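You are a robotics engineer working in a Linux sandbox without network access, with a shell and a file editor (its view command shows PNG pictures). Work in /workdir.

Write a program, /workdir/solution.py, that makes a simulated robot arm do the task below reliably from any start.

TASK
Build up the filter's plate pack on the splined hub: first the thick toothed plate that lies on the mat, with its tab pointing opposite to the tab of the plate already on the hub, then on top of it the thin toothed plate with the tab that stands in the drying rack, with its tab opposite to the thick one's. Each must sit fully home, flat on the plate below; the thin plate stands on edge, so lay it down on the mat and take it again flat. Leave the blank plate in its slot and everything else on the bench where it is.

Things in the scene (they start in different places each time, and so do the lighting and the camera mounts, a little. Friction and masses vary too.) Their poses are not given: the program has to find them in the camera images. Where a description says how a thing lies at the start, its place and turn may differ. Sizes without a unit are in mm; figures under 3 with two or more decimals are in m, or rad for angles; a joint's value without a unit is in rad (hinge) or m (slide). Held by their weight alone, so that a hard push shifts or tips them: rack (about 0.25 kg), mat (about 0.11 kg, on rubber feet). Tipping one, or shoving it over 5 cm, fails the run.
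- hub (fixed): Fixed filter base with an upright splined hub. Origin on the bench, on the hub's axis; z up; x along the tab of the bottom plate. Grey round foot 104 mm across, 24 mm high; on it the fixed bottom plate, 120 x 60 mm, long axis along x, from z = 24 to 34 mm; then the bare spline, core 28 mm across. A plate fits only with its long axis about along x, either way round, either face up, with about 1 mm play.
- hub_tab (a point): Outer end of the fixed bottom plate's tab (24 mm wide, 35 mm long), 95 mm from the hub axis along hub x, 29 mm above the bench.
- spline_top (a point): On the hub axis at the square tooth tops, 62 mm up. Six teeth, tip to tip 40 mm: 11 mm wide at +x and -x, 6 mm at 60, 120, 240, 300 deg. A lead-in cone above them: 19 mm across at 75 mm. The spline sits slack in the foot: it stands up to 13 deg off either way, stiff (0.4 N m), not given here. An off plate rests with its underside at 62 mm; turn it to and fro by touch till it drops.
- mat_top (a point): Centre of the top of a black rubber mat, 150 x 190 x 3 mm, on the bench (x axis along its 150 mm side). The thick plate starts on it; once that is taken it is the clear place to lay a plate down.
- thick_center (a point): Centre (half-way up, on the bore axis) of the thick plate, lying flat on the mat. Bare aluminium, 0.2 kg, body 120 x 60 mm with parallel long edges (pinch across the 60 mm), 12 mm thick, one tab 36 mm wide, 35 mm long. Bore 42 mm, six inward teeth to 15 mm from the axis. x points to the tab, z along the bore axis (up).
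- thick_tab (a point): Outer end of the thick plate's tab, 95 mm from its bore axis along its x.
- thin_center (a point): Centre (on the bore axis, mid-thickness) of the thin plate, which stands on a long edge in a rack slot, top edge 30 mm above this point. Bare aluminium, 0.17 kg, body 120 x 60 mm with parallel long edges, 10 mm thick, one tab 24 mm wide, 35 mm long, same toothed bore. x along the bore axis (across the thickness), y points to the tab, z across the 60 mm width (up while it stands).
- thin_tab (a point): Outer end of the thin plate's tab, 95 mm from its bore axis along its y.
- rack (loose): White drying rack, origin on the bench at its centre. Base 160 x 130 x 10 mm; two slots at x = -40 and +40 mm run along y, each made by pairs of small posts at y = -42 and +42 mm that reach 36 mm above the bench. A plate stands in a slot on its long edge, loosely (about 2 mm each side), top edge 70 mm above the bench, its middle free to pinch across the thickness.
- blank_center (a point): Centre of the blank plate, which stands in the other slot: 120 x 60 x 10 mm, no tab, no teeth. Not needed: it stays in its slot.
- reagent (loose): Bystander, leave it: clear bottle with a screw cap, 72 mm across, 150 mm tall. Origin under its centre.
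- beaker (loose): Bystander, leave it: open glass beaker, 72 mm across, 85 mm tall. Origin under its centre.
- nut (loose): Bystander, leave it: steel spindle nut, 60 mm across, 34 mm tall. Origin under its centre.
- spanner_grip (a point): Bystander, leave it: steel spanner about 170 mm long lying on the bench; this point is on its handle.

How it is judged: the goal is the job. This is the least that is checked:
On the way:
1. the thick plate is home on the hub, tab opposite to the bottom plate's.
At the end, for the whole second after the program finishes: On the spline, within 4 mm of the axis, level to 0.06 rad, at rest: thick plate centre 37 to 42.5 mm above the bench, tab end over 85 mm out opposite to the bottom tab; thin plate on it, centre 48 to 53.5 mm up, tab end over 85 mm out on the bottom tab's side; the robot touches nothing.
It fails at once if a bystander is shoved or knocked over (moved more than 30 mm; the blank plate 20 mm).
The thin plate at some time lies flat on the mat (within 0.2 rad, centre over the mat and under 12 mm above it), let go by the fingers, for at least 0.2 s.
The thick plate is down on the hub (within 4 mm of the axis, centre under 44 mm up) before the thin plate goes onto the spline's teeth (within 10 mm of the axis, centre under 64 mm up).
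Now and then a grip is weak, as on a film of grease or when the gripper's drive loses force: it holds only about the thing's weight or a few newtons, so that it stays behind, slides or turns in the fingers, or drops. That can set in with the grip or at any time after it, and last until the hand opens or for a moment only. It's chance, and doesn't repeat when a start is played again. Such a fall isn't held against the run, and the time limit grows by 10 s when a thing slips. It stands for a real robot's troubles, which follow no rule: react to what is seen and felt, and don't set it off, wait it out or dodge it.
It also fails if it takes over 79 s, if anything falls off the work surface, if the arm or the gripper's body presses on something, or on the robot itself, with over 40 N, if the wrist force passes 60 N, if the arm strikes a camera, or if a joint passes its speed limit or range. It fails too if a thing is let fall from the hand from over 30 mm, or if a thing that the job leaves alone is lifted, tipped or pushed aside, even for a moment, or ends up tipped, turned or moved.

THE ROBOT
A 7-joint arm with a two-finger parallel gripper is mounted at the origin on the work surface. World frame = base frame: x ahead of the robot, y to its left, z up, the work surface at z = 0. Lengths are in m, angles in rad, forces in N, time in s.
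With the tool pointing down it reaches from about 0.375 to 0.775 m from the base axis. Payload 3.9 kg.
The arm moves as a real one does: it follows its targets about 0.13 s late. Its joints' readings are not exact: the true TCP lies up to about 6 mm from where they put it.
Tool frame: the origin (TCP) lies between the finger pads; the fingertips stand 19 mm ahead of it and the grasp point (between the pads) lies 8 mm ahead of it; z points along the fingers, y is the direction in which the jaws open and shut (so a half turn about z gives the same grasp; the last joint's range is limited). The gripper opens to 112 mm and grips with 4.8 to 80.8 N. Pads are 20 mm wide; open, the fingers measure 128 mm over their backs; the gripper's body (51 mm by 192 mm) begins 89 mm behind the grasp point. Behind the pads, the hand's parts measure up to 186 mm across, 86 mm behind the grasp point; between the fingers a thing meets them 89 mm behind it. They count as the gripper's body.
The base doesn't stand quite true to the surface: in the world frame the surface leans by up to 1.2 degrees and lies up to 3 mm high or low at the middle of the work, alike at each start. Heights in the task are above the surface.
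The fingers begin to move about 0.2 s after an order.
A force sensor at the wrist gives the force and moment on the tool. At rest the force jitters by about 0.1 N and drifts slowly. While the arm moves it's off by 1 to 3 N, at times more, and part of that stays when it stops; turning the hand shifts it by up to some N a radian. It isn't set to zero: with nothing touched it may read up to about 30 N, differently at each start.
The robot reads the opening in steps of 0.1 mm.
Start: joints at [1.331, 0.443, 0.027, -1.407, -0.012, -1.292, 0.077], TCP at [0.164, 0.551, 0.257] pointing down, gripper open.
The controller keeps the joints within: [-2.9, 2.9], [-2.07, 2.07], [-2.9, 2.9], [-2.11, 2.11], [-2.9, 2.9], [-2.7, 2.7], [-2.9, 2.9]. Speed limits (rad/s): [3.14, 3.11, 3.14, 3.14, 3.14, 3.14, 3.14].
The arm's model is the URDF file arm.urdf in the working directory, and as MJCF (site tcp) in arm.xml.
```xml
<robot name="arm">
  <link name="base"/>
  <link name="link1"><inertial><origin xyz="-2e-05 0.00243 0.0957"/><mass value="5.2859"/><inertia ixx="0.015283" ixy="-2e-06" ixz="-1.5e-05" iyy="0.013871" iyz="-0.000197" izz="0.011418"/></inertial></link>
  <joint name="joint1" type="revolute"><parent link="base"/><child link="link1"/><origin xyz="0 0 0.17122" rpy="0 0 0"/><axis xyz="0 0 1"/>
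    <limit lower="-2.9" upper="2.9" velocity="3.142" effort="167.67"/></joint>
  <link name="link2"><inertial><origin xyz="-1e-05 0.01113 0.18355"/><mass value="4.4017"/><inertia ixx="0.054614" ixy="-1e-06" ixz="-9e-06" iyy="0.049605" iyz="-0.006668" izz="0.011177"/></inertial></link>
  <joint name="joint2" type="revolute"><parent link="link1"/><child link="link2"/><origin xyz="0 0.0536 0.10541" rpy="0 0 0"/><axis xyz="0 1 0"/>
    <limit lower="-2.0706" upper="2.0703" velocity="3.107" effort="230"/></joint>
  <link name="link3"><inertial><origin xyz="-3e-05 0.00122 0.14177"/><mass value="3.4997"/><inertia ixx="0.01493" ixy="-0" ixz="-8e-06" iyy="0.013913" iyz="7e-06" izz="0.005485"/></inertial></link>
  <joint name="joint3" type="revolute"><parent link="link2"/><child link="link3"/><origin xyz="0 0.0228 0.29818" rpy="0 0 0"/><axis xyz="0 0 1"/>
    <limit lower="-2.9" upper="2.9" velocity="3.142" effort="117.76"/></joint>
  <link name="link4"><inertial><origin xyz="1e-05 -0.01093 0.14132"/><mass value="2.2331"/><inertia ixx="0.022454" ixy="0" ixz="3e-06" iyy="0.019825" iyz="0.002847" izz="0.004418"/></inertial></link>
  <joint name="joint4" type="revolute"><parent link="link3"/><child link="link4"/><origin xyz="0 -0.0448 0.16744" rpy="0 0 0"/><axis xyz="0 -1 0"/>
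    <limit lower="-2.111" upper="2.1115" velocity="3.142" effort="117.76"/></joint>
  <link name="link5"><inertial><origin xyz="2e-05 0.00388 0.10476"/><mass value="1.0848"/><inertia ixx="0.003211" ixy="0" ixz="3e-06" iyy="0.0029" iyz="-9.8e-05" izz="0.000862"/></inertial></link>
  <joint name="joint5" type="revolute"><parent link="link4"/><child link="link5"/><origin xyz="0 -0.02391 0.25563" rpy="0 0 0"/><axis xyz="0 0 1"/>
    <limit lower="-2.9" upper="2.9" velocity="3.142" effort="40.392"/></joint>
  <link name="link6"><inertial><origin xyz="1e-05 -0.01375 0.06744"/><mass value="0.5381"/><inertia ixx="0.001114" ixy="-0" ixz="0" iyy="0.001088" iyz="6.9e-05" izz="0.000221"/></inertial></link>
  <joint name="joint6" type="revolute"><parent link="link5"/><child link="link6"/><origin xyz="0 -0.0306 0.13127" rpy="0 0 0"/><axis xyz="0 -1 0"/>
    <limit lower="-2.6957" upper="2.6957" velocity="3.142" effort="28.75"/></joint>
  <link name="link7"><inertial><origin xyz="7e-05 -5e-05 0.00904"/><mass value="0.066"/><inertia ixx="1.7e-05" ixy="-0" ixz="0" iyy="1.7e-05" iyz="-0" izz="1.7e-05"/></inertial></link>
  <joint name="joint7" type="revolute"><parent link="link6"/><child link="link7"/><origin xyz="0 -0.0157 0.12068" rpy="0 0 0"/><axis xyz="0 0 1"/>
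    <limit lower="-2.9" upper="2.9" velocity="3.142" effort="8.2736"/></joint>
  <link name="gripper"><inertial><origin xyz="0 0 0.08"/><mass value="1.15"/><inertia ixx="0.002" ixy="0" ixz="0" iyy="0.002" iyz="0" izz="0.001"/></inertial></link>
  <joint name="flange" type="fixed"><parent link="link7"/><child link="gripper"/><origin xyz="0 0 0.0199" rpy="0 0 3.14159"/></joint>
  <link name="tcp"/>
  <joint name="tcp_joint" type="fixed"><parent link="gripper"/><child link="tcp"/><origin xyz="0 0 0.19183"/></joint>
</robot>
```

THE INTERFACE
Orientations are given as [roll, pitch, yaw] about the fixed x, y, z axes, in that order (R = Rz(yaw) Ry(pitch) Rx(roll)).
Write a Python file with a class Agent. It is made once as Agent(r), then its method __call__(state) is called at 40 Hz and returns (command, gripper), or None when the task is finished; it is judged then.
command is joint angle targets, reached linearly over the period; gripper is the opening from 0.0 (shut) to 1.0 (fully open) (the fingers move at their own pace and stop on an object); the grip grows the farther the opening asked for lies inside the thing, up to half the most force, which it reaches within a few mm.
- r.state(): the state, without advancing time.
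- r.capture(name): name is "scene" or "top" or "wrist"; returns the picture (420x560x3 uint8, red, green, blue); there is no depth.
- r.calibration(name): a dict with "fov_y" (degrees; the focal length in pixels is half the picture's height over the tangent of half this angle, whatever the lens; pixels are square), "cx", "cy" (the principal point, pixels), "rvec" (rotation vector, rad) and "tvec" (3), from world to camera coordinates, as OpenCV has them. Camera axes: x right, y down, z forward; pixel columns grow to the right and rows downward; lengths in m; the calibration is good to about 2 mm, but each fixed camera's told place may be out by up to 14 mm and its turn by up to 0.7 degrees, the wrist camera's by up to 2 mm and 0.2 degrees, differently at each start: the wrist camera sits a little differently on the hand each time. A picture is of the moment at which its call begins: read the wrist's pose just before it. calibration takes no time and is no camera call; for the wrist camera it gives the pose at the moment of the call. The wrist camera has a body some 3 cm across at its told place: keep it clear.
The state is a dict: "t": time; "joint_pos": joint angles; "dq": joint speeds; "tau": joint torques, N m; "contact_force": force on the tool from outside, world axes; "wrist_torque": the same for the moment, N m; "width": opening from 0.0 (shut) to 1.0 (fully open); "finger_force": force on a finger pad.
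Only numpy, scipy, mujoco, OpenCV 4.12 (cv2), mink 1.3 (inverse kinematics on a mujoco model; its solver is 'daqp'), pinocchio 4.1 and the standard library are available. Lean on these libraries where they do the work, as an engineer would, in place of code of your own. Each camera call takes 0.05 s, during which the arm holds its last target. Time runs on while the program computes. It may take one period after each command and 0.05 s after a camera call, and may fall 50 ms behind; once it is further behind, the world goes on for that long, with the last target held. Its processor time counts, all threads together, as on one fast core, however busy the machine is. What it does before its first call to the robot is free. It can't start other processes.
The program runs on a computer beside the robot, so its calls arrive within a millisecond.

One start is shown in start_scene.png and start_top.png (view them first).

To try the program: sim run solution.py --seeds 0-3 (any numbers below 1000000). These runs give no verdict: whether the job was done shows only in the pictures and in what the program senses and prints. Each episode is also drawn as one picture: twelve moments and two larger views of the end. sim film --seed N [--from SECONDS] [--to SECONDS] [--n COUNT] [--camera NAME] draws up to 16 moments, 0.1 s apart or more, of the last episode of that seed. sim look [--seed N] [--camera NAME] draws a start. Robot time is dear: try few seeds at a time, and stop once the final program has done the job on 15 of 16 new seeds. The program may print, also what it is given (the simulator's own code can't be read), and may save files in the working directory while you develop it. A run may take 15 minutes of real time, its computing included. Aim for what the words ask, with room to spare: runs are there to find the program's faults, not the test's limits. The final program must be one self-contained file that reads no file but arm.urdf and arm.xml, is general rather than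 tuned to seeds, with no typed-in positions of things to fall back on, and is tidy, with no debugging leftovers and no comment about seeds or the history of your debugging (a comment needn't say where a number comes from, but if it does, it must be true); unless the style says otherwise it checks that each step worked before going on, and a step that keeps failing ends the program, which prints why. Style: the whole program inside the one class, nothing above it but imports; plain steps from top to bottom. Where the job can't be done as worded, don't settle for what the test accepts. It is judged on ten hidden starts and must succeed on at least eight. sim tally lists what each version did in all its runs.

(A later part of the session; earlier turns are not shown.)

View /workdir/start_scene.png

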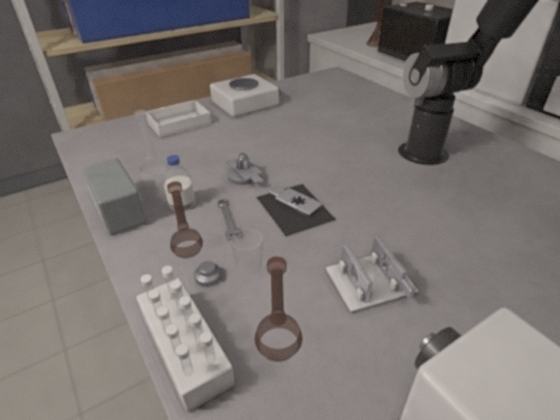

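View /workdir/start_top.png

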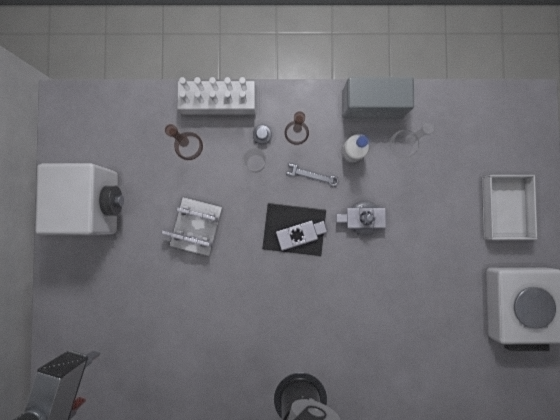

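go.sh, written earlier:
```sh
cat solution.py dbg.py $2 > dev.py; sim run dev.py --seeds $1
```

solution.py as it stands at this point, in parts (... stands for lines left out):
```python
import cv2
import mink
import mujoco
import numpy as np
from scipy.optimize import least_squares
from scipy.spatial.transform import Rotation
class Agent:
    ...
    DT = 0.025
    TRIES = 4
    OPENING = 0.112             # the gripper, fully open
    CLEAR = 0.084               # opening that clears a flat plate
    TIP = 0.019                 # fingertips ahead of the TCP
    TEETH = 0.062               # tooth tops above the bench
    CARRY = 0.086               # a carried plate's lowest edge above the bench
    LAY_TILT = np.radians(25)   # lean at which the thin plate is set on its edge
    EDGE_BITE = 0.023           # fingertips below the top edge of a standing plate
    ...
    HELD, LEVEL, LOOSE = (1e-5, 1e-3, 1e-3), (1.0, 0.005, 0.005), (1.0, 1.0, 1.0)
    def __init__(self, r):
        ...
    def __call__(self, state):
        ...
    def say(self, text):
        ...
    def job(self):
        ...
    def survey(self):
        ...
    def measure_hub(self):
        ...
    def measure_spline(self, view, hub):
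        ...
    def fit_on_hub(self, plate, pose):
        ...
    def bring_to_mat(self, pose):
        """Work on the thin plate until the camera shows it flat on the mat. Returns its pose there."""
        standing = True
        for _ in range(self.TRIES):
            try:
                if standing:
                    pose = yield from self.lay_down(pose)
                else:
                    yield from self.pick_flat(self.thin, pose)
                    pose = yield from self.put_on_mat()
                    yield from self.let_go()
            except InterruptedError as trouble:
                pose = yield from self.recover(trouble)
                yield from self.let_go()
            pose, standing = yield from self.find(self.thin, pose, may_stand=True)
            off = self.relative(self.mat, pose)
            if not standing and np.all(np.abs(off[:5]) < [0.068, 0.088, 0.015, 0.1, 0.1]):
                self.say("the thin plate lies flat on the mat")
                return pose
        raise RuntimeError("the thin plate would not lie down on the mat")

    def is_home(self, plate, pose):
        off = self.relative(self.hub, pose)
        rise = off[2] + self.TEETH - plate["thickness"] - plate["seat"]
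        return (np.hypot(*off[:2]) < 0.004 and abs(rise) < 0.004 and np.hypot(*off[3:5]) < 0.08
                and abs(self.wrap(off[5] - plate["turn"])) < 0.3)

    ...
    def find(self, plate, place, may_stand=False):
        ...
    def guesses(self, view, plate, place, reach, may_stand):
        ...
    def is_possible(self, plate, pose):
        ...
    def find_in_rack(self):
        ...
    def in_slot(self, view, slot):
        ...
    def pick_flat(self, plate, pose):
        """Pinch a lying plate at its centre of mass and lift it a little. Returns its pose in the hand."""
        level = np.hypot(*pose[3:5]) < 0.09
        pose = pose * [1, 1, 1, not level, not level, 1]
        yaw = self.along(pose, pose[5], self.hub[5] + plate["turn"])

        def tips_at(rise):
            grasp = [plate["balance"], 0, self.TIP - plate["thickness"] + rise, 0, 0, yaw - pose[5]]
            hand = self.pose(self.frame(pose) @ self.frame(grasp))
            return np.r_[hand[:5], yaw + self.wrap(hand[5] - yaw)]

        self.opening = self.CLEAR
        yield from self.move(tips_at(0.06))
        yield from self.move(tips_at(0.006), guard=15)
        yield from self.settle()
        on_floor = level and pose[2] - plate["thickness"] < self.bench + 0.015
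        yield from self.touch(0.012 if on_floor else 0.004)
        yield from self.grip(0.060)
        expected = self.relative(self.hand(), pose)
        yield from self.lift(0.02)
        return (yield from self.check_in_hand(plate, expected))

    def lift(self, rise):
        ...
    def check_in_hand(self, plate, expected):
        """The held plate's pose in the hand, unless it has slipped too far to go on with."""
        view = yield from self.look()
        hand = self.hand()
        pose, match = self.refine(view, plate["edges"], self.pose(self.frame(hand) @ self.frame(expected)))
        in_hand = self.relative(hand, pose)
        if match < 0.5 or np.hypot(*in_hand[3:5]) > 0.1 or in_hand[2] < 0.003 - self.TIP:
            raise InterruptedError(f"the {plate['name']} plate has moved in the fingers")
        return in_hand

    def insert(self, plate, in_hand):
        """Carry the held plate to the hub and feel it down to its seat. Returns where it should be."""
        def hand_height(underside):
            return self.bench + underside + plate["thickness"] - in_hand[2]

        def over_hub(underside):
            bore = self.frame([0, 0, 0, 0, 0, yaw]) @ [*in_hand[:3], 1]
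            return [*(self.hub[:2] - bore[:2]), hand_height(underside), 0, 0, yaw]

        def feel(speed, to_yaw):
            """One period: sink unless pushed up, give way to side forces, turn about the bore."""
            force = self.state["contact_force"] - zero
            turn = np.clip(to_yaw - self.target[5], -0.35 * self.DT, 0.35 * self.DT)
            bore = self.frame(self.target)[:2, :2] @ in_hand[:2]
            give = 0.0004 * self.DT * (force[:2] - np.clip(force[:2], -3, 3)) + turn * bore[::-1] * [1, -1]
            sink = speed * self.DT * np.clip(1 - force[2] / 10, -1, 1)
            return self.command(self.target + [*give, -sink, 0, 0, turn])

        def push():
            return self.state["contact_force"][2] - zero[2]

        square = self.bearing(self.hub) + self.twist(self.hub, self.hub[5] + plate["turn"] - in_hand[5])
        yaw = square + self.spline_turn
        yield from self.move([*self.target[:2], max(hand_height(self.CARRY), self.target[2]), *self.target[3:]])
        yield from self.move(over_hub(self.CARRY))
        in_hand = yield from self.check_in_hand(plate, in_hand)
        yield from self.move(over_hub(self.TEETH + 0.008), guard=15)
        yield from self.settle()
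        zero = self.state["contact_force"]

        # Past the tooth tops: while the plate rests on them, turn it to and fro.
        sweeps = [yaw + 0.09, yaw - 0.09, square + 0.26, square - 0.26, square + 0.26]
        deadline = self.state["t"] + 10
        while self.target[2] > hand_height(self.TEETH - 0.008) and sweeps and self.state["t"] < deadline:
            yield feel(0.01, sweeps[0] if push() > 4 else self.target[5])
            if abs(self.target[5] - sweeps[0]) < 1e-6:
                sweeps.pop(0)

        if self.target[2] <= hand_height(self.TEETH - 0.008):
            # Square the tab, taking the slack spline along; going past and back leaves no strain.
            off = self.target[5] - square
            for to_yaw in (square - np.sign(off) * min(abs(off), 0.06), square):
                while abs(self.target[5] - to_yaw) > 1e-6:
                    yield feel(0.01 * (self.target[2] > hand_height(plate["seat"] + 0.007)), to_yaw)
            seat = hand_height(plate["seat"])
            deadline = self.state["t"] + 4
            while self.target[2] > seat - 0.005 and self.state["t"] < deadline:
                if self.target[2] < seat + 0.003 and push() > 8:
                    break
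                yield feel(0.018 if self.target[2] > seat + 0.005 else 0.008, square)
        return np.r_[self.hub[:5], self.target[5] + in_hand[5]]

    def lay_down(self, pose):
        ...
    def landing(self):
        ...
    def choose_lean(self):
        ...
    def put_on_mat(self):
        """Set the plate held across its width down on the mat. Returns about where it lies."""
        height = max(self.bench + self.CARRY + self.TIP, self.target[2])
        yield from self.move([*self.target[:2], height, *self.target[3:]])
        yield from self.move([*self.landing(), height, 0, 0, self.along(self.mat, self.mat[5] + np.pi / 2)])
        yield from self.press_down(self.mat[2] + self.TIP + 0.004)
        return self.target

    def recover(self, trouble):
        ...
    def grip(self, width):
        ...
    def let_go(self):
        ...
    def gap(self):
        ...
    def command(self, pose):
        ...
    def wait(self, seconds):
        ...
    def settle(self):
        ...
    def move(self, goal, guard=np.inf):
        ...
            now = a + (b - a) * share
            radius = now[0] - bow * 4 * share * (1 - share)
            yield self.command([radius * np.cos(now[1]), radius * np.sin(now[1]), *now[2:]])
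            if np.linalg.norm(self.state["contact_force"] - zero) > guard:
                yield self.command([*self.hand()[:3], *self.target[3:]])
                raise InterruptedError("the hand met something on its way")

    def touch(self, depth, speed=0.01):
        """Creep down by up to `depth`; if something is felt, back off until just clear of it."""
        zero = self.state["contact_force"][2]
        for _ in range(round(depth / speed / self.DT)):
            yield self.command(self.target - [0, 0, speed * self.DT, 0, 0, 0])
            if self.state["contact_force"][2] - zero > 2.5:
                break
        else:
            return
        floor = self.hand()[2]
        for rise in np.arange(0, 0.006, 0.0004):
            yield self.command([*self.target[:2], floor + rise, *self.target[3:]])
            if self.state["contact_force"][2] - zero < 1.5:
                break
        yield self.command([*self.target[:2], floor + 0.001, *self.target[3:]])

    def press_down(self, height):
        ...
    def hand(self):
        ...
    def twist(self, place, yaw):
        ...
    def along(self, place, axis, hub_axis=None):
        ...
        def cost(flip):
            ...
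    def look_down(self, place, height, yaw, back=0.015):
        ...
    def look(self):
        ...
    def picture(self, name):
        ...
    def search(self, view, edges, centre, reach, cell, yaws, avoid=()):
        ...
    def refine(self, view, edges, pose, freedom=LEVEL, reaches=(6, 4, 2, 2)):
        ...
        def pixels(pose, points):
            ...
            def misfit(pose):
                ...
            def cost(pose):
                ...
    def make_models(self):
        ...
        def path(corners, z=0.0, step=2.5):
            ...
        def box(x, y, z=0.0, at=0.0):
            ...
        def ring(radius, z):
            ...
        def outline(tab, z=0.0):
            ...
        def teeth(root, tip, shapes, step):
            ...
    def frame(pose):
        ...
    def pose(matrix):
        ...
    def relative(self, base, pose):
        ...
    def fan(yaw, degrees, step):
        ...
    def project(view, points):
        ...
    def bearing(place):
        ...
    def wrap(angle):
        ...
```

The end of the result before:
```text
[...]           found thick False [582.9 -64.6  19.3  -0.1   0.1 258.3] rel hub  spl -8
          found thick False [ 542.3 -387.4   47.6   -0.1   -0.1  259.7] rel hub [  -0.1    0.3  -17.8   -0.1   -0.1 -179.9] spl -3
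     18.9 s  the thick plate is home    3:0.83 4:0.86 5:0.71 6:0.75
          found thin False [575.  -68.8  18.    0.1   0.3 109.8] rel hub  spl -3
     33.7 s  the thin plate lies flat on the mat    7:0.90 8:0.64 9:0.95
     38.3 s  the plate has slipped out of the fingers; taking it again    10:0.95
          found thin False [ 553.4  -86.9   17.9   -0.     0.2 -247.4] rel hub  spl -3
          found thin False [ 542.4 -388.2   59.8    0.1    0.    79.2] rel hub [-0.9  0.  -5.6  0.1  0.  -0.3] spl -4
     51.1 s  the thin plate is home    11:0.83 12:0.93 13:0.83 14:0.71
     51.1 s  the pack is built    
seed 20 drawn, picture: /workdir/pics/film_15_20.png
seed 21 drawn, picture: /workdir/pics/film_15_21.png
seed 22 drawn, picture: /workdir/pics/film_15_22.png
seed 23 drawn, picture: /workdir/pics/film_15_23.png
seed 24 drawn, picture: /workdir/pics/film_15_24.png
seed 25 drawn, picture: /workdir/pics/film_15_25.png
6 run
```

```bash
cd /workdir; cat > injA.py <<'E'
# wrong spline estimate; thin plate left standing on the bench
def _ms(s,view,hub):
    Base.measure_spline(s,view,hub); t=s.spline_turn; s.spline_turn=-.2 if t>0 else .2; print('true',np.degrees(t))
Agent.measure_spline=_ms
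_lift=Base.lift
def _l(s,rise):
    yield from _lift(s,rise)
    if s.held_width<.02 and not hasattr(s,'did'):
        s.did=1; p=s.rack[:2]*.5+s.mat[:2]*.5; p*=.47/np.hypot(*p)
        yield from s.move([*p,s.target[2],0,0,s.target[5]+.3]); yield from s.move([*p,s.mat[2]+.062,0,0,s.target[5]]); yield from s.settle(); yield from s.touch(.015)
        s.held_width=None; s.opening=.04; yield from s.wait(.6); yield from s.move(s.target+[0,0,.08,0,0,0]); yield from s.move(s.target+[0.02,0.03,0,0,0,.3]); raise InterruptedError('INJ')
Agent.lift=_l
E
cat > injB.py <<'E'
# thick left leaning on the hub; thin left on the teeth
def _ins(s,plate,ih):
    if not plate.get('did'):
        plate['did']=1
        yaw=s.bearing(s.hub)+s.twist(s.hub,s.hub[5]+plate['turn']-ih[5])
        if plate['name']=='thick':
            d=np.array([np.cos(s.hub[5]),np.sin(s.hub[5])]); d*=np.sign(d@(s.mat[:2]-s.hub[:2])); n=np.array([-d[1],d[0]]); n*=-np.sign(n@s.hub[:2])
            p=s.hub[:2]+OFF[0]*d+OFF[1]*n; z=.037; yaw+=OFF[2]
        else:
            yaw+=s.spline_turn-.2; p=s.hub[:2]-(s.frame([0,0,0,0,0,yaw])@[*ih[:3],1])[:2]; z=.066
        yield from s.move([*s.target[:2],s.bench+.105,*s.target[3:]]); yield from s.move([*p,s.bench+.105,0,0,yaw]); yield from s.move([*p,s.bench+z+plate['thickness']-ih[2],0,0,yaw]); yield from s.settle()
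        s.held_width=None; s.opening=.09; yield from s.wait(.8); yield from s.move(s.target+[0,0,.05,0,0,0]); raise InterruptedError('INJ')
    return (yield from Base.insert(s,plate,ih))
Agent.insert=_ins
E
(cat injB.py; echo 'OFF=(.105,0,.2)') > injB1.py; (cat injB.py; echo 'OFF=(.02,.066,0.15)') > injB2.py
bash go.sh 25 injA.py; bash go.sh 20 injB1.py; bash go.sh 21 injB2.py
```

```text
seed 25: ran (61.33 s, 0.93 s of it while the program computed)
  peaks (forces smoothed over 0.04 s; joint_speed as a share of its limit): {'wrist_N': 27.54, 'joint_speed': 0.68}
  printed:
    DIR d/r_11067135
    true -7.999999999999998
      4.8 s  hub found; the spline stands +11 deg off    1:0.74 2:0.77
          found thick False [582.9 -64.6  19.3  -0.1   0.1 258.3] rel hub  spl 11
    true -3.0000000000000044
          found thick False [ 542.3 -387.5   47.6   -0.3    0.2  259.5] rel hub [ -0.3   0.3 -17.7  -0.3   0.2 179.9] spl 11
     22.2 s  the thick plate is home    3:0.84 4:0.80 5:0.70 6:0.72
     34.1 s  INJ; taking it again    7:0.91 8:0.64
          found thin True [457.4 112.2  66.3  -0.    0.  112.6] rel hub  spl 11
          found thin False [576.  -68.3  18.1   0.    0.2 109.7] rel hub  spl 11
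     47.0 s  the thin plate lies flat on the mat    9:0.18 9:0.56 9:0.30 9:0.33 9:0.28 9:0.31 9:0.23 9:0.29 9:0.29 9:0.25 9:0.31 9:0.29 10:0.52 11:0.95
    true -4.999999999999995
          found thin False [ 542.3 -388.4   59.4    0.2    0.2   77.4] rel hub [-1.2  0.1 -5.9  0.2  0.2 -2.2] spl 11
     60.0 s  the thin plate is home    12:0.98 13:0.79 14:0.71
     60.0 s  the pack is built    
seed 25 drawn, picture: /workdir/pics/film_16_25.png
1 run
seed 20: ran (58.13 s, 0.23 s of it while the program computed)
  peaks (forces smoothed over 0.04 s; joint_speed as a share of its limit): {'wrist_N': 14.1, 'joint_speed': 0.68}
  printed:
    DIR d/r_3177468
      3.4 s  hub found; the spline stands -9 deg off    1:0.77 2:0.75
          found thick False [446.1  96.6  22.2  -0.    0.9 325.6] rel hub  spl -9
     12.6 s  INJ; taking it again    3:0.86 4:0.91
          found thick False [494.9 297.   39.    1.9  14.6 -76. ] rel hub  spl -9
          found thick False [494.  398.6  49.2  -0.1   0.4 271.7] rel hub [  0.3  -0.3 -16.5  -0.1   0.4 179.8] spl -3
     24.4 s  the thick plate is home    5:0.45 5:0.89 6:0.86 7:0.68 8:0.73
          found thin False [450.4 103.9  19.4  -0.2   0.3  26.1] rel hub  spl -3
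     39.0 s  the thin plate lies flat on the mat    9:0.87 10:0.61 11:0.85
     46.6 s  INJ; taking it again    12:0.82
          found thin False [493.3 398.6  75.    0.3   0.4  77.4] rel hub [  0.4   0.3   9.4   0.3   0.4 -14.5] spl -3
          found thin False [493.9 398.7  59.5   0.1  -0.1  91.6] rel hub [ 0.5 -0.3 -6.1  0.1 -0.1 -0.3] spl -3
     56.8 s  the thin plate is home    13:0.77 14:0.68 15:0.74 16:0.72
     56.8 s  the pack is built    
seed 20 drawn, picture: /workdir/pics/film_17_20.png
1 run
seed 21: stopped at 13.01 s: the force at the wrist passed 60 N (13.01 s, 0.14 s of it while the program computed)
  peaks (forces smoothed over 0.04 s; joint_speed as a share of its limit): {'wrist_N': 62.02, 'joint_speed': 0.68}
  printed:
    DIR d/r_8314178
      4.6 s  hub found; the spline stands -5 deg off    1:0.79 2:0.73
          found thick False [516.6  51.5  20.3  -0.1   0.2 236.5] rel hub  spl -5
seed 21 drawn, picture: /workdir/pics/film_18_21.png
1 run
```

```bash
cd /workdir; python ld.py 8314178 12 13.1 2; python ld.py 11067135 12.5 19 5; python ld.py 11067135 v 9 10 14; sim film --seed 21 --from 11.8 --to 13 --n 8 --camera wrist
```

View /workdir/m.png

View /workdir/pics/film_18_21.png

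```text
12.02 [ 440.04 -266.04  100.68] 65.7 err [ 0.45  0.52 10.6 ] F [0. 0. 0.] M [0. 0. 0.] w 0 59.6 ff 40.4
12.07 [ 440.04 -266.04   95.01] 65.7 err [-0.28  0.33 14.44] F [-0.68  0.81  0.38] M [0.11 0.1  0.02] w 0 59.6 ff 40.4
12.12 [ 440.04 -266.04   88.48] 65.7 err [ 0.65 -0.19 18.3 ] F [-0.88  0.04  0.45] M [0.13 0.06 0.01] w 0 59.6 ff 40.4
12.17 [ 440.04 -266.04   81.57] 65.7 err [ 2.41 -1.09 21.22] F [ 0.28 -0.07 -0.03] M [ 0.04 -0.09  0.01] w 0 59.6 ff 40.4
12.22 [ 440.04 -266.04   74.78] 65.7 err [ 2.74 -1.25 22.22] F [ 0.16  0.27 -0.35] M [ 0.06 -0.04 -0.01] w 0 59.6 ff 40.4
12.27 [ 440.04 -266.04   68.63] 65.7 err [ 2.1  -0.93 21.43] F [-0.7   0.28 -0.54] M [0.08 0.01 0.01] w 0 59.6 ff 40.4
12.32 [ 440.04 -266.04   63.56] 65.7 err [ 1.33 -0.53 19.17] F [ 0.31 -0.1  -1.02] M [ 0.08  0.01 -0.  ] w 0 59.6 ff 40.4
12.37 [ 440.04 -266.04   59.96] 65.7 err [ 0.71 -0.22 15.72] F [-0.14 -0.14 -1.35] M [ 0.1   0.01 -0.01] w 0 59.6 ff 40.4
12.42 [ 440.04 -266.04   58.09] 65.7 err [ 0.25  0.01 11.32] F [ 0.28 -0.01 -1.23] M [0.08 0.   0.  ] w 0 59.6 ff 40.4
12.47 [ 440.04 -266.04   57.86] 65.7 err [-0.1   0.19  6.48] F [-0.05  0.06 -1.61] M [ 0.08  0.02 -0.  ] w 0 59.6 ff 40.4
12.52 [ 440.04 -266.04   57.86] 65.7 err [-0.36  0.32  2.91] F [-0.21  0.02 -1.55] M [0.09 0.02 0.01] w 0 59.6 ff 40.4
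12.57 [ 440.04 -266.04   57.86] 65.7 err [-0.45  0.36  0.93] F [ 0.38  0.3  -1.36] M [0.08 0.02 0.02] w 0 59.6 ff 40.4
12.62 [ 440.04 -266.04   57.86] 65.7 err [-0.4   0.33  0.18] F [-1.33  1.02  3.87] M [ 0.23  0.14 -0.02] w 0 59.6 ff 43.4
12.67 [ 440.04 -266.04   57.86] 65.7 err [-0.38  0.32  0.16] F [-2.16  1.88  5.88] M [ 0.36  0.29 -0.03] w 90 59.6 ff 44.5
12.72 [ 440.04 -266.04   57.86] 65.7 err [-0.37  0.31  0.12] F [-2.57  2.27  7.15] M [ 0.41  0.37 -0.02] w 90 59.6 ff 45.3
12.77 [ 440.04 -266.04   57.86] 65.7 err [-0.37  0.31  0.09] F [-2.78  2.53  8.52] M [ 0.44  0.4  -0.03] w 90 59.6 ff 46.1
12.82 [ 440.04 -266.04   57.86] 65.7 err [-0.37  0.3   0.08] F [-2.91  2.61  8.91] M [ 0.46  0.41 -0.05] w 90 59.6 ff 46.4
12.87 [ 440.04 -266.04   57.86] 65.7 err [-0.37  0.3   0.08] F [-3.    2.58  8.94] M [ 0.46  0.42 -0.03] w 90 59.6 ff 46.5
12.92 [ 440.04 -266.04   57.86] 65.7 err [-1.    0.53 -0.02] F [-7.72  4.31 23.26] M [ 1.24  2.05 -0.  ] w 90 62.2 ff 12.3
12.97 [ 440.04 -266.04   57.86] 65.7 err [-2.8   1.29 -0.03] F [-14.98   8.28  48.86] M [1.98 3.26 0.01] w 90 67.2 ff 24.9
12.52 [ 543.24 -401.46  107.72] -88.9 err [0.27 0.43 2.03] F [0. 0. 0.] M [0. 0. 0.] w 0 59.6 ff 40.4
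12.69 [ 543.21 -401.65  105.74] -88.9 err [0.28 0.62 2.57] F [ 0.3  -0.05 -0.51] M [ 0.01 -0.03  0.01] w 0 59.6 ff 40.4
12.82 [ 543.07 -402.42   97.55] -88.9 err [0.08 1.6  9.05] F [ 0.77 -0.09  0.35] M [ 0.   -0.01  0.01] w 0 59.6 ff 40.4
12.94 [ 543.01 -402.73   94.16] -88.9 err [2.23 0.56 7.15] F [ 0.2  -0.15  0.02] M [-0.04 -0.07  0.02] w 0 59.6 ff 40.4
13.07 [ 543.01 -402.73   94.16] -88.9 err [1.56 1.01 1.43] F [-0.34  0.18 -0.65] M [0.02 0.01 0.  ] w 0 59.6 ff 40.4
13.19 [ 543.01 -402.73   93.66] -88.9 err [0.99 0.74 0.71] F [ 0.06  0.11 -0.31] M [-0.01  0.01  0.02] w 0 59.6 ff 40.4
13.32 [ 543.01 -402.73   92.44] -88.9 err [0.71 0.41 1.53] F [ 0.3   0.02 -0.24] M [ 0.02 -0.01  0.  ] w 0 59.6 ff 40.4
13.44 [ 543.01 -402.73   91.23] -88.9 err [0.65 0.31 2.  ] F [ 0.31 -0.01 -0.19] M [0.01 0.01 0.02] w 0 59.6 ff 40.4
13.57 [ 543.01 -402.73   90.01] -88.9 err [0.46 0.44 1.55] F [-0.09 -0.12 -0.36] M [ 0.01 -0.01  0.  ] w 0 59.6 ff 40.4
13.69 [ 543.01 -402.73   88.79] -88.9 err [0.4  0.48 1.36] F [ 0.12 -0.01 -0.22] M [0.   0.01 0.02] w 0 59.6 ff 40.4
13.82 [ 543.01 -402.73   87.57] -88.9 err [0.4  0.48 1.35] F [ 0.07  0.17 -0.22] M [ 0.01 -0.01  0.01] w 0 59.6 ff 40.4
13.94 [ 543.01 -402.73   86.34] -88.9 err [0.28 0.26 1.4 ] F [-0.05  0.12 -0.13] M [ 0.02 -0.02  0.02] w 0 59.6 ff 40.4
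14.07 [ 543.01 -402.73   85.12] -88.9 err [0.28 0.26 1.41] F [-0.13  0.18 -0.44] M [-0.   -0.02  0.01] w 0 59.6 ff 40.4
14.19 [ 543.01 -402.73   83.92] -88.9 err [0.06 0.02 1.42] F [0.1  0.43 0.93] M [ 0.04 -0.    0.  ] w 0 59.6 ff 40.4
14.32 [ 543.69 -402.7    83.61] -86.4 err [-0.54 -0.51  1.63] F [0.13 1.56 9.15] M [ 0.32  0.08 -0.02] w 0 59.6 ff 40.4
14.44 [ 544.36 -402.65   84.03] -83.9 err [-0.99 -0.84  1.16] F [ 1.12  0.65 14.1 ] M [ 0.22 -0.1  -0.02] w 0 59.6 ff 40.4
14.57 [ 543.86 -402.7    84.74] -85.8 err [-0.46 -0.79  0.44] F [ 2.07  1.7  15.35] M [ 0.38 -0.33 -0.04] w 0 59.6 ff 40.4
14.69 [ 543.19 -402.74   85.47] -88.3 err [ 0.11 -0.77 -0.31] F [-0.29  0.92 15.86] M [0.35 0.15 0.05] w 0 59.6 ff 40.4
14.82 [ 542.51 -402.75   86.14] -90.8 err [ 0.74 -0.81 -0.97] F [-0.55  0.38 14.54] M [0.1  0.37 0.06] w 0 59.6 ff 40.4
14.94 [ 541.82 -402.73   87.02] -93.3 err [ 1.3  -0.71 -1.88] F [-3.75  3.48 17.54] M [0.85 1.11 0.12] w 0 59.6 ff 40.4
15.07 [ 541.99 -402.73   87.97] -92.6 err [ 0.85 -0.52 -2.86] F [-3.09  3.36 17.74] M [0.82 0.93 0.09] w 0 59.6 ff 40.4
15.19 [ 542.66 -402.74   89.05] -90.0 err [ 0.18 -0.43 -3.95] F [-0.84  2.61 17.92] M [ 0.73  0.36 -0.02] w 0 59.6 ff 40.4
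15.32 [ 543.33 -402.72   90.  ] -87.5 err [-0.41 -0.53 -4.87] F [ 1.01  0.68 16.48] M [ 0.26 -0.13 -0.02] w 0 59.6 ff 40.4
15.44 [ 543.89 -402.69   90.57] -85.5 err [-1.29 -0.36 -5.34] F [ 1.54 -0.82  9.82] M [ 0.01 -0.24 -0.  ] w 0 59.6 ff 40.4
15.57 [ 543.22 -402.73   90.22] -88.0 err [-1.01 -0.05 -4.93] F [ 1.3  -0.63  5.86] M [-0.06 -0.27 -0.01] w 0 59.6 ff 40.4
15.69 [ 542.68 -402.75   89.64] -90.0 err [-0.88  0.31 -4.31] F [ 2.22 -0.08  3.45] M [ 0.08 -0.38 -0.01] w 0 59.6 ff 40.4
15.82 [ 542.27 -402.75   88.8 ] -91.5 err [-0.85  0.53 -3.4 ] F [ 0.2   0.01 -0.02] M [ 0.04 -0.06  0.02] w 0 59.6 ff 40.4
15.94 [ 542.27 -402.75   87.57] -91.5 err [-0.66  0.38 -1.17] F [ 0.56  0.3  -0.79] M [ 0.02 -0.    0.02] w 0 59.6 ff 40.4
16.07 [ 542.27 -402.75   86.33] -91.5 err [-0.51  0.27  0.75] F [ 0.14  0.23 -0.38] M [-0.01 -0.01  0.01] w 0 59.6 ff 40.4
16.19 [ 542.27 -402.75   85.08] -91.5 err [-0.22  0.09  2.01] F [ 0.21  0.28 -0.72] M [-0.    0.01  0.01] w 0 59.6 ff 40.4
16.32 [ 542.27 -402.75   83.85] -91.5 err [ 0.36 -0.62  3.03] F [-0.3  0.8 -0.3] M [0.16 0.06 0.02] w 0 59.6 ff 40.4
16.44 [ 542.27 -402.75   82.61] -91.5 err [ 0.02 -0.79  3.43] F [-0.4   0.97 -0.57] M [0.2  0.11 0.03] w 0 59.6 ff 40.4
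16.57 [ 542.27 -402.75   81.38] -91.5 err [ 0.02 -0.79  4.08] F [-0.65  1.47 -0.36] M [0.3  0.18 0.04] w 0 59.6 ff 40.4
16.69 [ 541.73 -402.73   80.8 ] -93.5 err [ 0.56 -0.86  4.48] F [-2.31  2.54  8.21] M [0.6  0.67 0.06] w 0 59.6 ff 40.4
16.82 [ 541.02 -402.68   81.4 ] -96.0 err [ 1.07 -0.83  3.71] F [-3.91  2.95 17.87] M [0.83 1.02 0.12] w 0 59.6 ff 40.4
16.94 [ 540.3  -402.58   82.65] -98.5 err [ 1.5  -0.77  2.32] F [-3.96  3.76 24.56] M [1.03 1.21 0.15] w 0 59.6 ff 40.4
17.07 [ 539.57 -402.4    83.9 ] -101.0 err [ 1.9  -0.81  0.91] F [-3.33  6.02 28.6 ] M [1.52 1.12 0.16] w 0 59.6 ff 40.4
17.19 [ 538.9  -402.21   85.12] -103.5 err [ 1.74 -0.87 -0.32] F [-0.95  3.08 18.14] M [0.76 0.39 0.08] w 0 59.6 ff 40.4
17.32 [ 538.25 -402.04   85.59] -106.0 err [ 1.52 -0.92 -1.05] F [ 0.61  1.27 10.17] M [0.35 0.1  0.03] w 0 59.6 ff 40.4
17.44 [ 538.12 -402.01   84.55] -106.5 err [ 0.14 -0.36 -1.34] F [-0.22  1.18 -1.32] M [ 0.08 -0.05 -0.02] w 0 59.6 ff 40.4
17.57 [ 538.12 -402.01   83.31] -106.5 err [-0.45 -0.18 -0.74] F [ 0.36  0.02 -0.13] M [ 0.07 -0.05 -0.  ] w 0 59.6 ff 40.4
17.69 [ 538.12 -402.01   82.1 ] -106.5 err [-0.46 -0.23  0.09] F [ 0.34  0.09 -0.34] M [ 0.04 -0.03  0.01] w 0 59.6 ff 40.4
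17.82 [ 538.12 -402.01   80.88] -106.5 err [-0.33 -0.32  0.95] F [ 0.32 -0.06 -0.16] M [ 0.04 -0.02  0.  ] w 0 59.6 ff 40.4
17.94 [ 538.12 -402.01   79.68] -106.5 err [-0.17 -0.45  1.82] F [ 0.1  -0.25 -0.07] M [0.02 0.   0.  ] w 0 59.6 ff 40.4
18.07 [ 538.12 -402.01   78.49] -106.5 err [ 0.04 -0.57  2.68] F [ 0.43 -0.07 -0.07] M [ 0.01 -0.    0.01] w 0 59.6 ff 40.4
18.19 [ 538.51 -402.11   77.31] -105.0 err [-0.2  -0.55  3.54] F [ 0.3   0.27 -0.11] M [0.08 0.03 0.  ] w 0 59.6 ff 40.4
18.32 [ 539.17 -402.27   76.11] -102.5 err [-0.63 -0.41  4.66] F [ 1.18  2.75 -0.03] M [ 0.66 -0.09 -0.05] w 0 59.6 ff 40.4
18.44 [ 539.83 -402.34   75.03] -100.0 err [-0.9   0.06  4.2 ] F [ 2.98  5.37 -0.02] M [ 1.29 -0.69 -0.13] w 0 59.6 ff 40.4
18.57 [ 540.56 -402.28   74.21] -97.5 err [-1.14  0.19  3.43] F [5.19 6.51 4.2 ] M [ 1.48 -1.21 -0.45] w 0 59.6 ff 40.4
18.69 [ 540.49 -402.11   73.48] -98.4 err [-0.58 -0.06  3.03] F [7.58 5.54 3.31] M [ 1.44 -1.64 -0.46] w 0 59.6 ff 40.4
18.82 [ 540.16 -401.89   72.53] -100.4 err [-0.26 -0.3   3.32] F [6.14 5.88 1.8 ] M [ 1.42 -1.22 -0.28] w 0 59.6 ff 40.4
18.94 [ 540.19 -401.83   70.48] -100.4 err [-0.45 -0.53  4.7 ] F [1.28 3.01 0.29] M [ 0.71 -0.27 -0.05] w 0 59.6 ff 40.4
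picture: /workdir/pics/part_2_21.png
```

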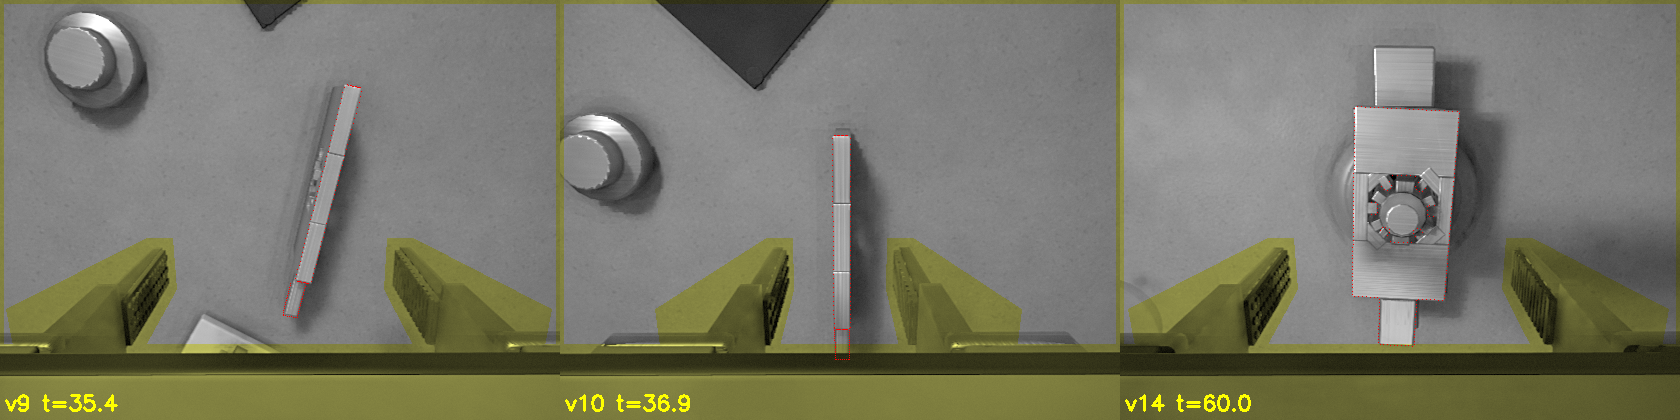

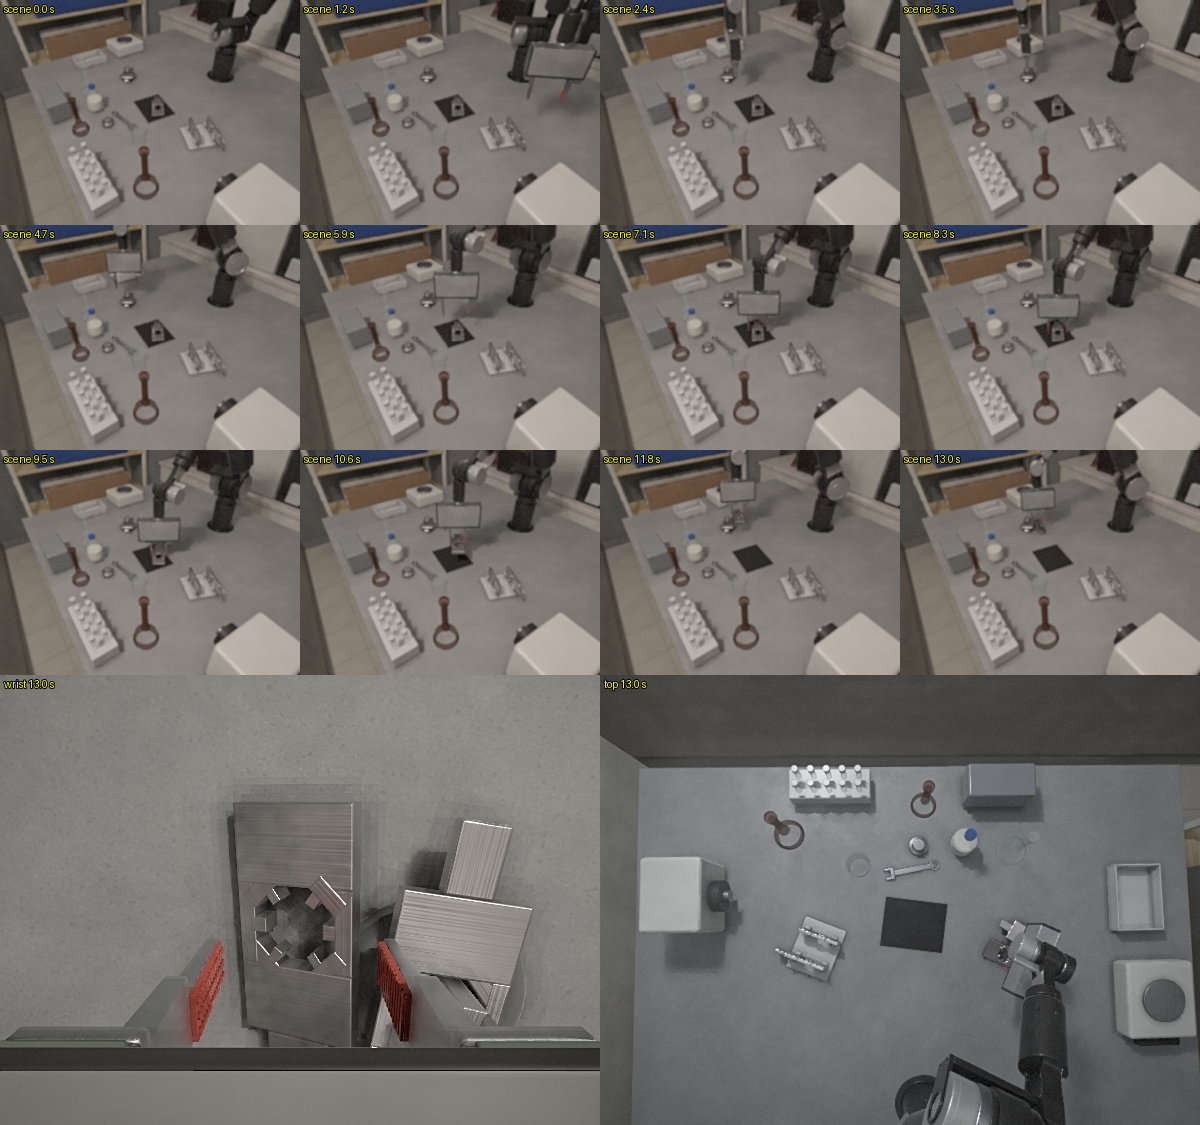

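```bash
cd /workdir; cat > ed.py <<'E'
s=open('solution.py').read()
def rep(x,y):
    global s
    assert s.count(x)==1,x
    s=s.replace(x,y)
rep('''        while self.target[2] > hand_height(self.TEETH - 0.008) and sweeps and self.state["t"] < deadline:
            yield feel(0.01, sweeps[0] if push() > 4 else self.target[5])
            if abs(self.target[5] - sweeps[0]) < 1e-6:
                sweeps.pop(0)

        if self.target[2] <= hand_height(self.TEETH - 0.008):
''','''        while underside() > self.TEETH - 0.006 and sweeps and self.state["t"] < deadline:
            if push() > 4:
                self.target[2] = self.hand()[2] + 0.0003 * max(0, push() - 12)
                yield feel(0, sweeps[0])
            else:
                yield feel(0.01, self.target[5])
            if abs(self.target[5] - sweeps[0]) < 1e-6:
                sweeps.pop(0)

        if underside() <= self.TEETH - 0.006:
''')
rep('''            seat = hand_height(plate["seat"])
            deadline = self.state["t"] + 4
            while self.target[2] > seat - 0.005 and self.state["t"] < deadline:
                if self.target[2] < seat + 0.003 and push() > 8:
                    break
                yield feel(0.018 if self.target[2] > seat + 0.005 else 0.008, square)
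''','''            deadline = self.state["t"] + 4
            while underside() > plate["seat"] - 0.004 and self.state["t"] < deadline:
                if underside() < plate["seat"] + 0.004 and push() > 8:
                    break
                yield feel(0.018 if underside() > plate["seat"] + 0.007 else 0.008, square)
''')
rep('''feel(0.01 * (self.target[2] > hand_height(plate["seat"] + 0.007)), to_yaw)''','''feel(0.01 if underside() > plate["seat"] + 0.009 else 0, to_yaw)''')
rep('''        def hand_height(underside):
            return self.bench + underside + plate["thickness"] - in_hand[2]

        def over_hub(underside):
            bore = self.frame([0, 0, 0, 0, 0, yaw]) @ [*in_hand[:3], 1]
            return [*(self.hub[:2] - bore[:2]), hand_height(underside), 0, 0, yaw]
''','''        def underside():
            return self.hand()[2] + in_hand[2] - plate["thickness"] - self.bench

        def over_hub(height):
            bore = self.frame([0, 0, 0, 0, 0, yaw]) @ [*in_hand[:3], 1]
            return [*(self.hub[:2] - bore[:2]), self.bench + height + plate["thickness"] - bore[2], 0, 0, yaw]
''')
rep('max(hand_height(self.CARRY), self.target[2])','max(over_hub(self.CARRY)[2], self.target[2])')
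rep('''        yield from self.move(tips_at(0.006), guard=15)
        yield from self.settle()
        on_floor = level and pose[2] - plate["thickness"] < self.bench + 0.015
        yield from self.touch(0.012 if on_floor else 0.004)
''','''        if self.is_on_mat(pose):
            yield from self.move(tips_at(0.006), guard=15)
            yield from self.touch(tips_at(-0.006), 0.01)
        else:
            on_bench = level and pose[2] - plate["thickness"] < self.bench + 0.015
            yield from self.move(tips_at(0.03), guard=15)
            yield from self.touch(tips_at(-0.006 if on_bench else 0.002), 0.016)
''')
rep('''            off = self.relative(self.mat, pose)
            if not standing and np.all(np.abs(off[:5]) < [0.068, 0.088, 0.015, 0.1, 0.1]):
''','''            if not standing and self.is_on_mat(pose):
''')
rep('''    def is_home(''','''    def is_on_mat(self, pose):
        return np.all(np.abs(self.relative(self.mat, pose)[:5]) < [0.068, 0.088, 0.018, 0.09, 0.09])

    def is_home(''')
rep('''        yield from self.settle()
        yield from self.touch(0.028, speed=0.016)
''','''        yield from self.touch([*spot, height - 0.007, roll, 0, yaw], 0.016)
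''')
rep('''    def touch(self, depth, speed=0.01):
        """Creep down by up to `depth`; if something is felt, back off until just clear of it."""
        zero = self.state["contact_force"][2]
        for _ in range(round(depth / speed / self.DT)):
            yield self.command(self.target - [0, 0, speed * self.DT, 0, 0, 0])
''','''    def touch(self, goal, speed):
        """Creep down to `goal`; if something is felt on the way, back off until just clear of it."""
        yield from self.settle()
        zero = self.state["contact_force"][2]
        for pose in np.linspace(self.target, goal, round((self.target[2] - goal[2]) / speed / self.DT)):
            yield self.command(pose)
''')
rep('''        height = max(self.bench + self.CARRY + self.TIP, self.target[2])
        yield from self.move([*self.target[:2], height, *self.target[3:]])
        yield from self.move([*self.landing(), height, 0, 0, self.along(self.mat, self.mat[5] + np.pi / 2)])
''','''        if np.hypot(*(self.target[:2] - self.mat[:2])) > 0.055 or np.any(self.target[3:5]):
            height = max(self.bench + self.CARRY + self.TIP, self.target[2])
            yield from self.move([*self.target[:2], height, *self.target[3:]])
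            yield from self.move([*self.landing(), height, 0, 0, self.along(self.mat, self.target[5])])
''')
rep('''or np.any(self.target[3:5]):''','''or np.hypot(*self.target[3:5]) > 0.05:''')
rep('"""Set the plate held across its width down on the mat.','"""Set the held plate down on the mat.')
rep('if match < 0.5 or np.hypot(*in_hand','if match < 0.45 or np.hypot(*in_hand')
open('solution.py','w').write(s)
E
python ed.py
cat > injC.py <<'E'
# re-look at mat, rack and blank from the same poses to measure disturbance
def meas(s):
    tw=s.wrap(2*s.twist(s.rk,s.rk[5]))/2
    v=yield from s.look_down(s.rk,.17,s.bearing(s.rk)+tw,back=.045)
    r,_=s.search(v,s.rack_edges,[*s.rk[:2],s.bench+.01],.045,.002,s.fan(s.rk[5],8,2)); r,_=s.refine(v,s.rack_edges[s.rack_edges[:,2]==0],r)
    keep=s.rack; s.rack=r*[1,1,1,0,0,1]; P=[s.refine(v,s.standing_edges[s.standing_edges[:,2]==0],s.in_slot(v,k)[1],s.HELD)[0] for k in(-.04,.04)]; s.rack=keep
    v=yield from s.look_down(s.mt,.2,s.bearing(s.mt),back=.04)
    m,_=s.search(v,s.mat_edges,[*s.mt[:2],s.bench+.003],.045,.002,s.fan(s.mt[5],8,2)); m,_=s.refine(v,s.mat_edges,m)
    return np.array([r,m,*P])
_mh=Base.measure_hub
def _m(s):
    yield from _mh(s); s.rk=s.rack.copy(); s.mt=s.mat.copy(); s.m0=yield from meas(s)
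Agent.measure_hub=_m
def _job(s):
    yield from Base.job(s); m=yield from meas(s); d=(m-s.m0)[:,[0,1,5]]; d[:,2]=s.wrap(2*d[:,2])/2
    print('moved rack,mat,blank',*(d*[1e3,1e3,57.3])[[0,1,3 if s.slot<0 else 2]])
Agent.job=_job
E
bash go.sh 26-29 injC.py; bash go.sh 23 injA.py
```

```text
seed 26: ran (53.13 s, 0.28 s of it while the program computed)
  peaks (forces smoothed over 0.04 s; joint_speed as a share of its limit): {'wrist_N': 13.32, 'joint_speed': 0.69}
  printed:
    DIR d/r_3995948
      4.9 s  hub found; the spline stands +4 deg off    1:0.69 2:0.73
          found thick False [502.9   6.2  22.    0.    0.9 271.6] rel hub  spl 4
          found thick False [ 462.4 -355.4   48.8   -0.1   -0.5  287.1] rel hub [   0.5   -0.1  -17.8   -0.1   -0.5 -179.9] spl 4
     22.2 s  the thick plate is home    3:0.89 3:0.64 3:0.66 4:0.94 5:0.93 6:0.96 7:0.68 8:0.70
          found thin False [512.7   2.2  19.4  -0.    0.1 153.9] rel hub  spl 4
     36.9 s  the thin plate lies flat on the mat    9:0.89 10:0.68 11:0.93
          found thin False [ 462.4 -356.1   60.5    0.2   -0.4  107.1] rel hub [-0.2  0.1 -6.   0.2 -0.4  0.1] spl 4
     48.1 s  the thin plate is home    12:0.91 13:0.70 14:0.77
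     48.1 s  the pack is built    
    moved rack,mat,blank [-0.7 -0.2 -0.1] [12.3  5.3  0.6] [-0.8 -0.  -0. ]
seed 27: ran (52.28 s, 0.28 s of it while the program computed)
  peaks (forces smoothed over 0.04 s; joint_speed as a share of its limit): {'wrist_N': 10.45, 'joint_speed': 0.68}
  printed:
    DIR d/r_2261067
      3.4 s  hub found; the spline stands +10 deg off    1:0.80 2:0.74
          found thick False [631.5  50.2  18.3   0.2   0.7 112.7] rel hub  spl 10
          found thick False [465.5 349.3  48.   -0.2   0.4 256.2] rel hub [   0.5   -0.1  -17.    -0.2    0.4 -179.8] spl 4
     20.8 s  the thick plate is home    3:0.93 3:0.82 3:0.88 4:0.98 5:0.94 6:0.95 7:0.78 8:0.73
          found thin False [624.2  58.3  16.5   0.   -0.4  96.2] rel hub  spl 4
     35.5 s  the thin plate lies flat on the mat    9:0.93 10:0.62 11:0.91
          found thin False [465.5 349.4  58.9   0.1  -0.1  76.1] rel hub [ 0.6 -0.1 -6.1  0.1 -0.1  0.1] spl 4
     46.9 s  the thin plate is home    12:0.96 13:0.66 14:0.73
     46.9 s  the pack is built    
    moved rack,mat,blank [-1.   0.2 -0.1] [17.5  4.3  0.3] [-1.   0.2 -0.2]
seed 28: ran (53.47 s, 0.27 s of it while the program computed)
  peaks (forces smoothed over 0.04 s; joint_speed as a share of its limit): {'wrist_N': 12.17, 'joint_speed': 0.68}
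  printed:
    DIR d/r_7077627
      4.8 s  hub found; the spline stands +8 deg off    1:0.75 2:0.75
          found thick False [618.2   5.9  19.8  -0.1   0.8 235.7] rel hub  spl 8
          found thick False [ 462.5 -338.9   51.3   -0.1   -0.7  232.5] rel hub [  0.2  -0.1 -15.4  -0.1  -0.7 180. ] spl 3
     21.8 s  the thick plate is home    3:0.90 3:0.65 3:0.68 4:0.92 5:0.97 6:0.90 7:0.88 8:0.74
          found thin False [630.8 -32.1  17.    0.1   0.5  88. ] rel hub  spl 3
     36.4 s  the thin plate lies flat on the mat    9:0.90 10:0.67 11:0.95
          found thin False [ 462.1 -339.6   60.7    0.2    0.4   52.5] rel hub [-0.7 -0.3 -5.9  0.2  0.4 -0. ] spl 4
     48.4 s  the thin plate is home    12:0.98 13:0.89 14:0.72
     48.4 s  the pack is built    
    moved rack,mat,blank [-0.7 -0.6  0.3] [11.7 -4.4  0.2] [-0.8 -0.5  0.3]
seed 29: ran (54.71 s, 0.26 s of it while the program computed)
  peaks (forces smoothed over 0.04 s; joint_speed as a share of its limit): {'wrist_N': 15.13, 'joint_speed': 0.68}
  printed:
    DIR d/r_10835342
      4.8 s  hub found; the spline stands +8 deg off    1:0.78 2:0.75
          found thick False [444.2  86.6  23.4  -0.    0.3 335.8] rel hub  spl 8
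          found thick False [ 606.1 -379.2   47.7    0.1    0.7  251.7] rel hub [  -0.1    0.   -17.8    0.1    0.7 -179.7] spl 4
     22.8 s  the thick plate is home    3:0.92 3:0.88 3:0.76 4:0.96 5:0.93 6:0.93 7:0.73 8:0.68
          found thin False [451.6  67.7  21.7   0.1  -0.  186.5] rel hub  spl 4
     37.2 s  the thin plate lies flat on the mat    9:0.93 10:0.75 11:0.91
          found thin False [ 606.5 -379.2   59.     0.1   -0.4   71.5] rel hub [ 0.  -0.4 -6.5  0.1 -0.4  0.1] spl 3
     49.3 s  the thin plate is home    12:0.98 13:0.80 14:0.77
     49.3 s  the pack is built    
    moved rack,mat,blank [-1.  -0.5  0. ] [ 2.4 -0.6  0.4] [-0.9 -0.7 -0. ]
seed 26 drawn, picture: /workdir/pics/film_22_26.png
seed 27 drawn, picture: /workdir/pics/film_22_27.png
seed 28 drawn, picture: /workdir/pics/film_22_28.png
seed 29 drawn, picture: /workdir/pics/film_22_29.png
4 run
seed 23: stopped at 28.97 s: the program stopped with an error, or used up its computing time (28.97 s, 0.17 s of it while the program computed)
  peaks (forces smoothed over 0.04 s; joint_speed as a share of its limit): {'wrist_N': 20.33, 'joint_speed': 0.68}
  printed:
    Traceback (most recent call last):
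      File "/workdir/dev.py", line 722, in __call__
        out=super().__call__(st)
      File "/workdir/dev.py", line 51, in __call__
        return next(self.steps, None)
      File "/workdir/dev.py", line 70, in job
        thin = yield from self.bring_to_mat(thin)
               ^^^^^^^^^^^^^^^^^^^^^^^^^^^^^^^^^^
      File "/workdir/dev.py", line 136, in bring_to_mat
        pose = yield from self.lay_down(pose)
               ^^^^^^^^^^^^^^^^^^^^^^^^^^^^^^
      File "/workdir/dev.py", line 358, in lay_down
        yield from self.lift(self.rack[2] - 0.01 + self.CARRY + hang - self.target[2])
      File "/workdir/dev.py", line 761, in _l
        yield from s.move([*p,s.target[2],0,0,s.target[5]+.3]); yield from s.move([*p,s.mat[2]+.062,0,0,s.target[5]]); yield from s.settle(); yield from s.touch(.015)
                                                                                                                                                         ~~~~~~~^^^^^^
    TypeError: Agent.touch() missing 1 required positional argument: 'speed'
    DIR d/r_11592351
    true -2.999999999999998
      4.7 s  hub found; the spline stands +11 deg off    1:0.80 2:0.69
          found thick False [458.1 -60.1  23.5  -0.1   0.4 253.6] rel hub  spl 11
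    true -3.999999999999999
          found thick False [ 622.7 -331.2   49.1   -0.1   -0.2  238.9] rel hub [  0.4  -0.5 -16.5  -0.1  -0.2 179.9] spl 11
     20.1 s  the thick plate is home    3:0.91 4:0.96 5:0.86 6:0.76
seed 23 drawn, picture: /workdir/pics/film_23_23.png
1 run
```

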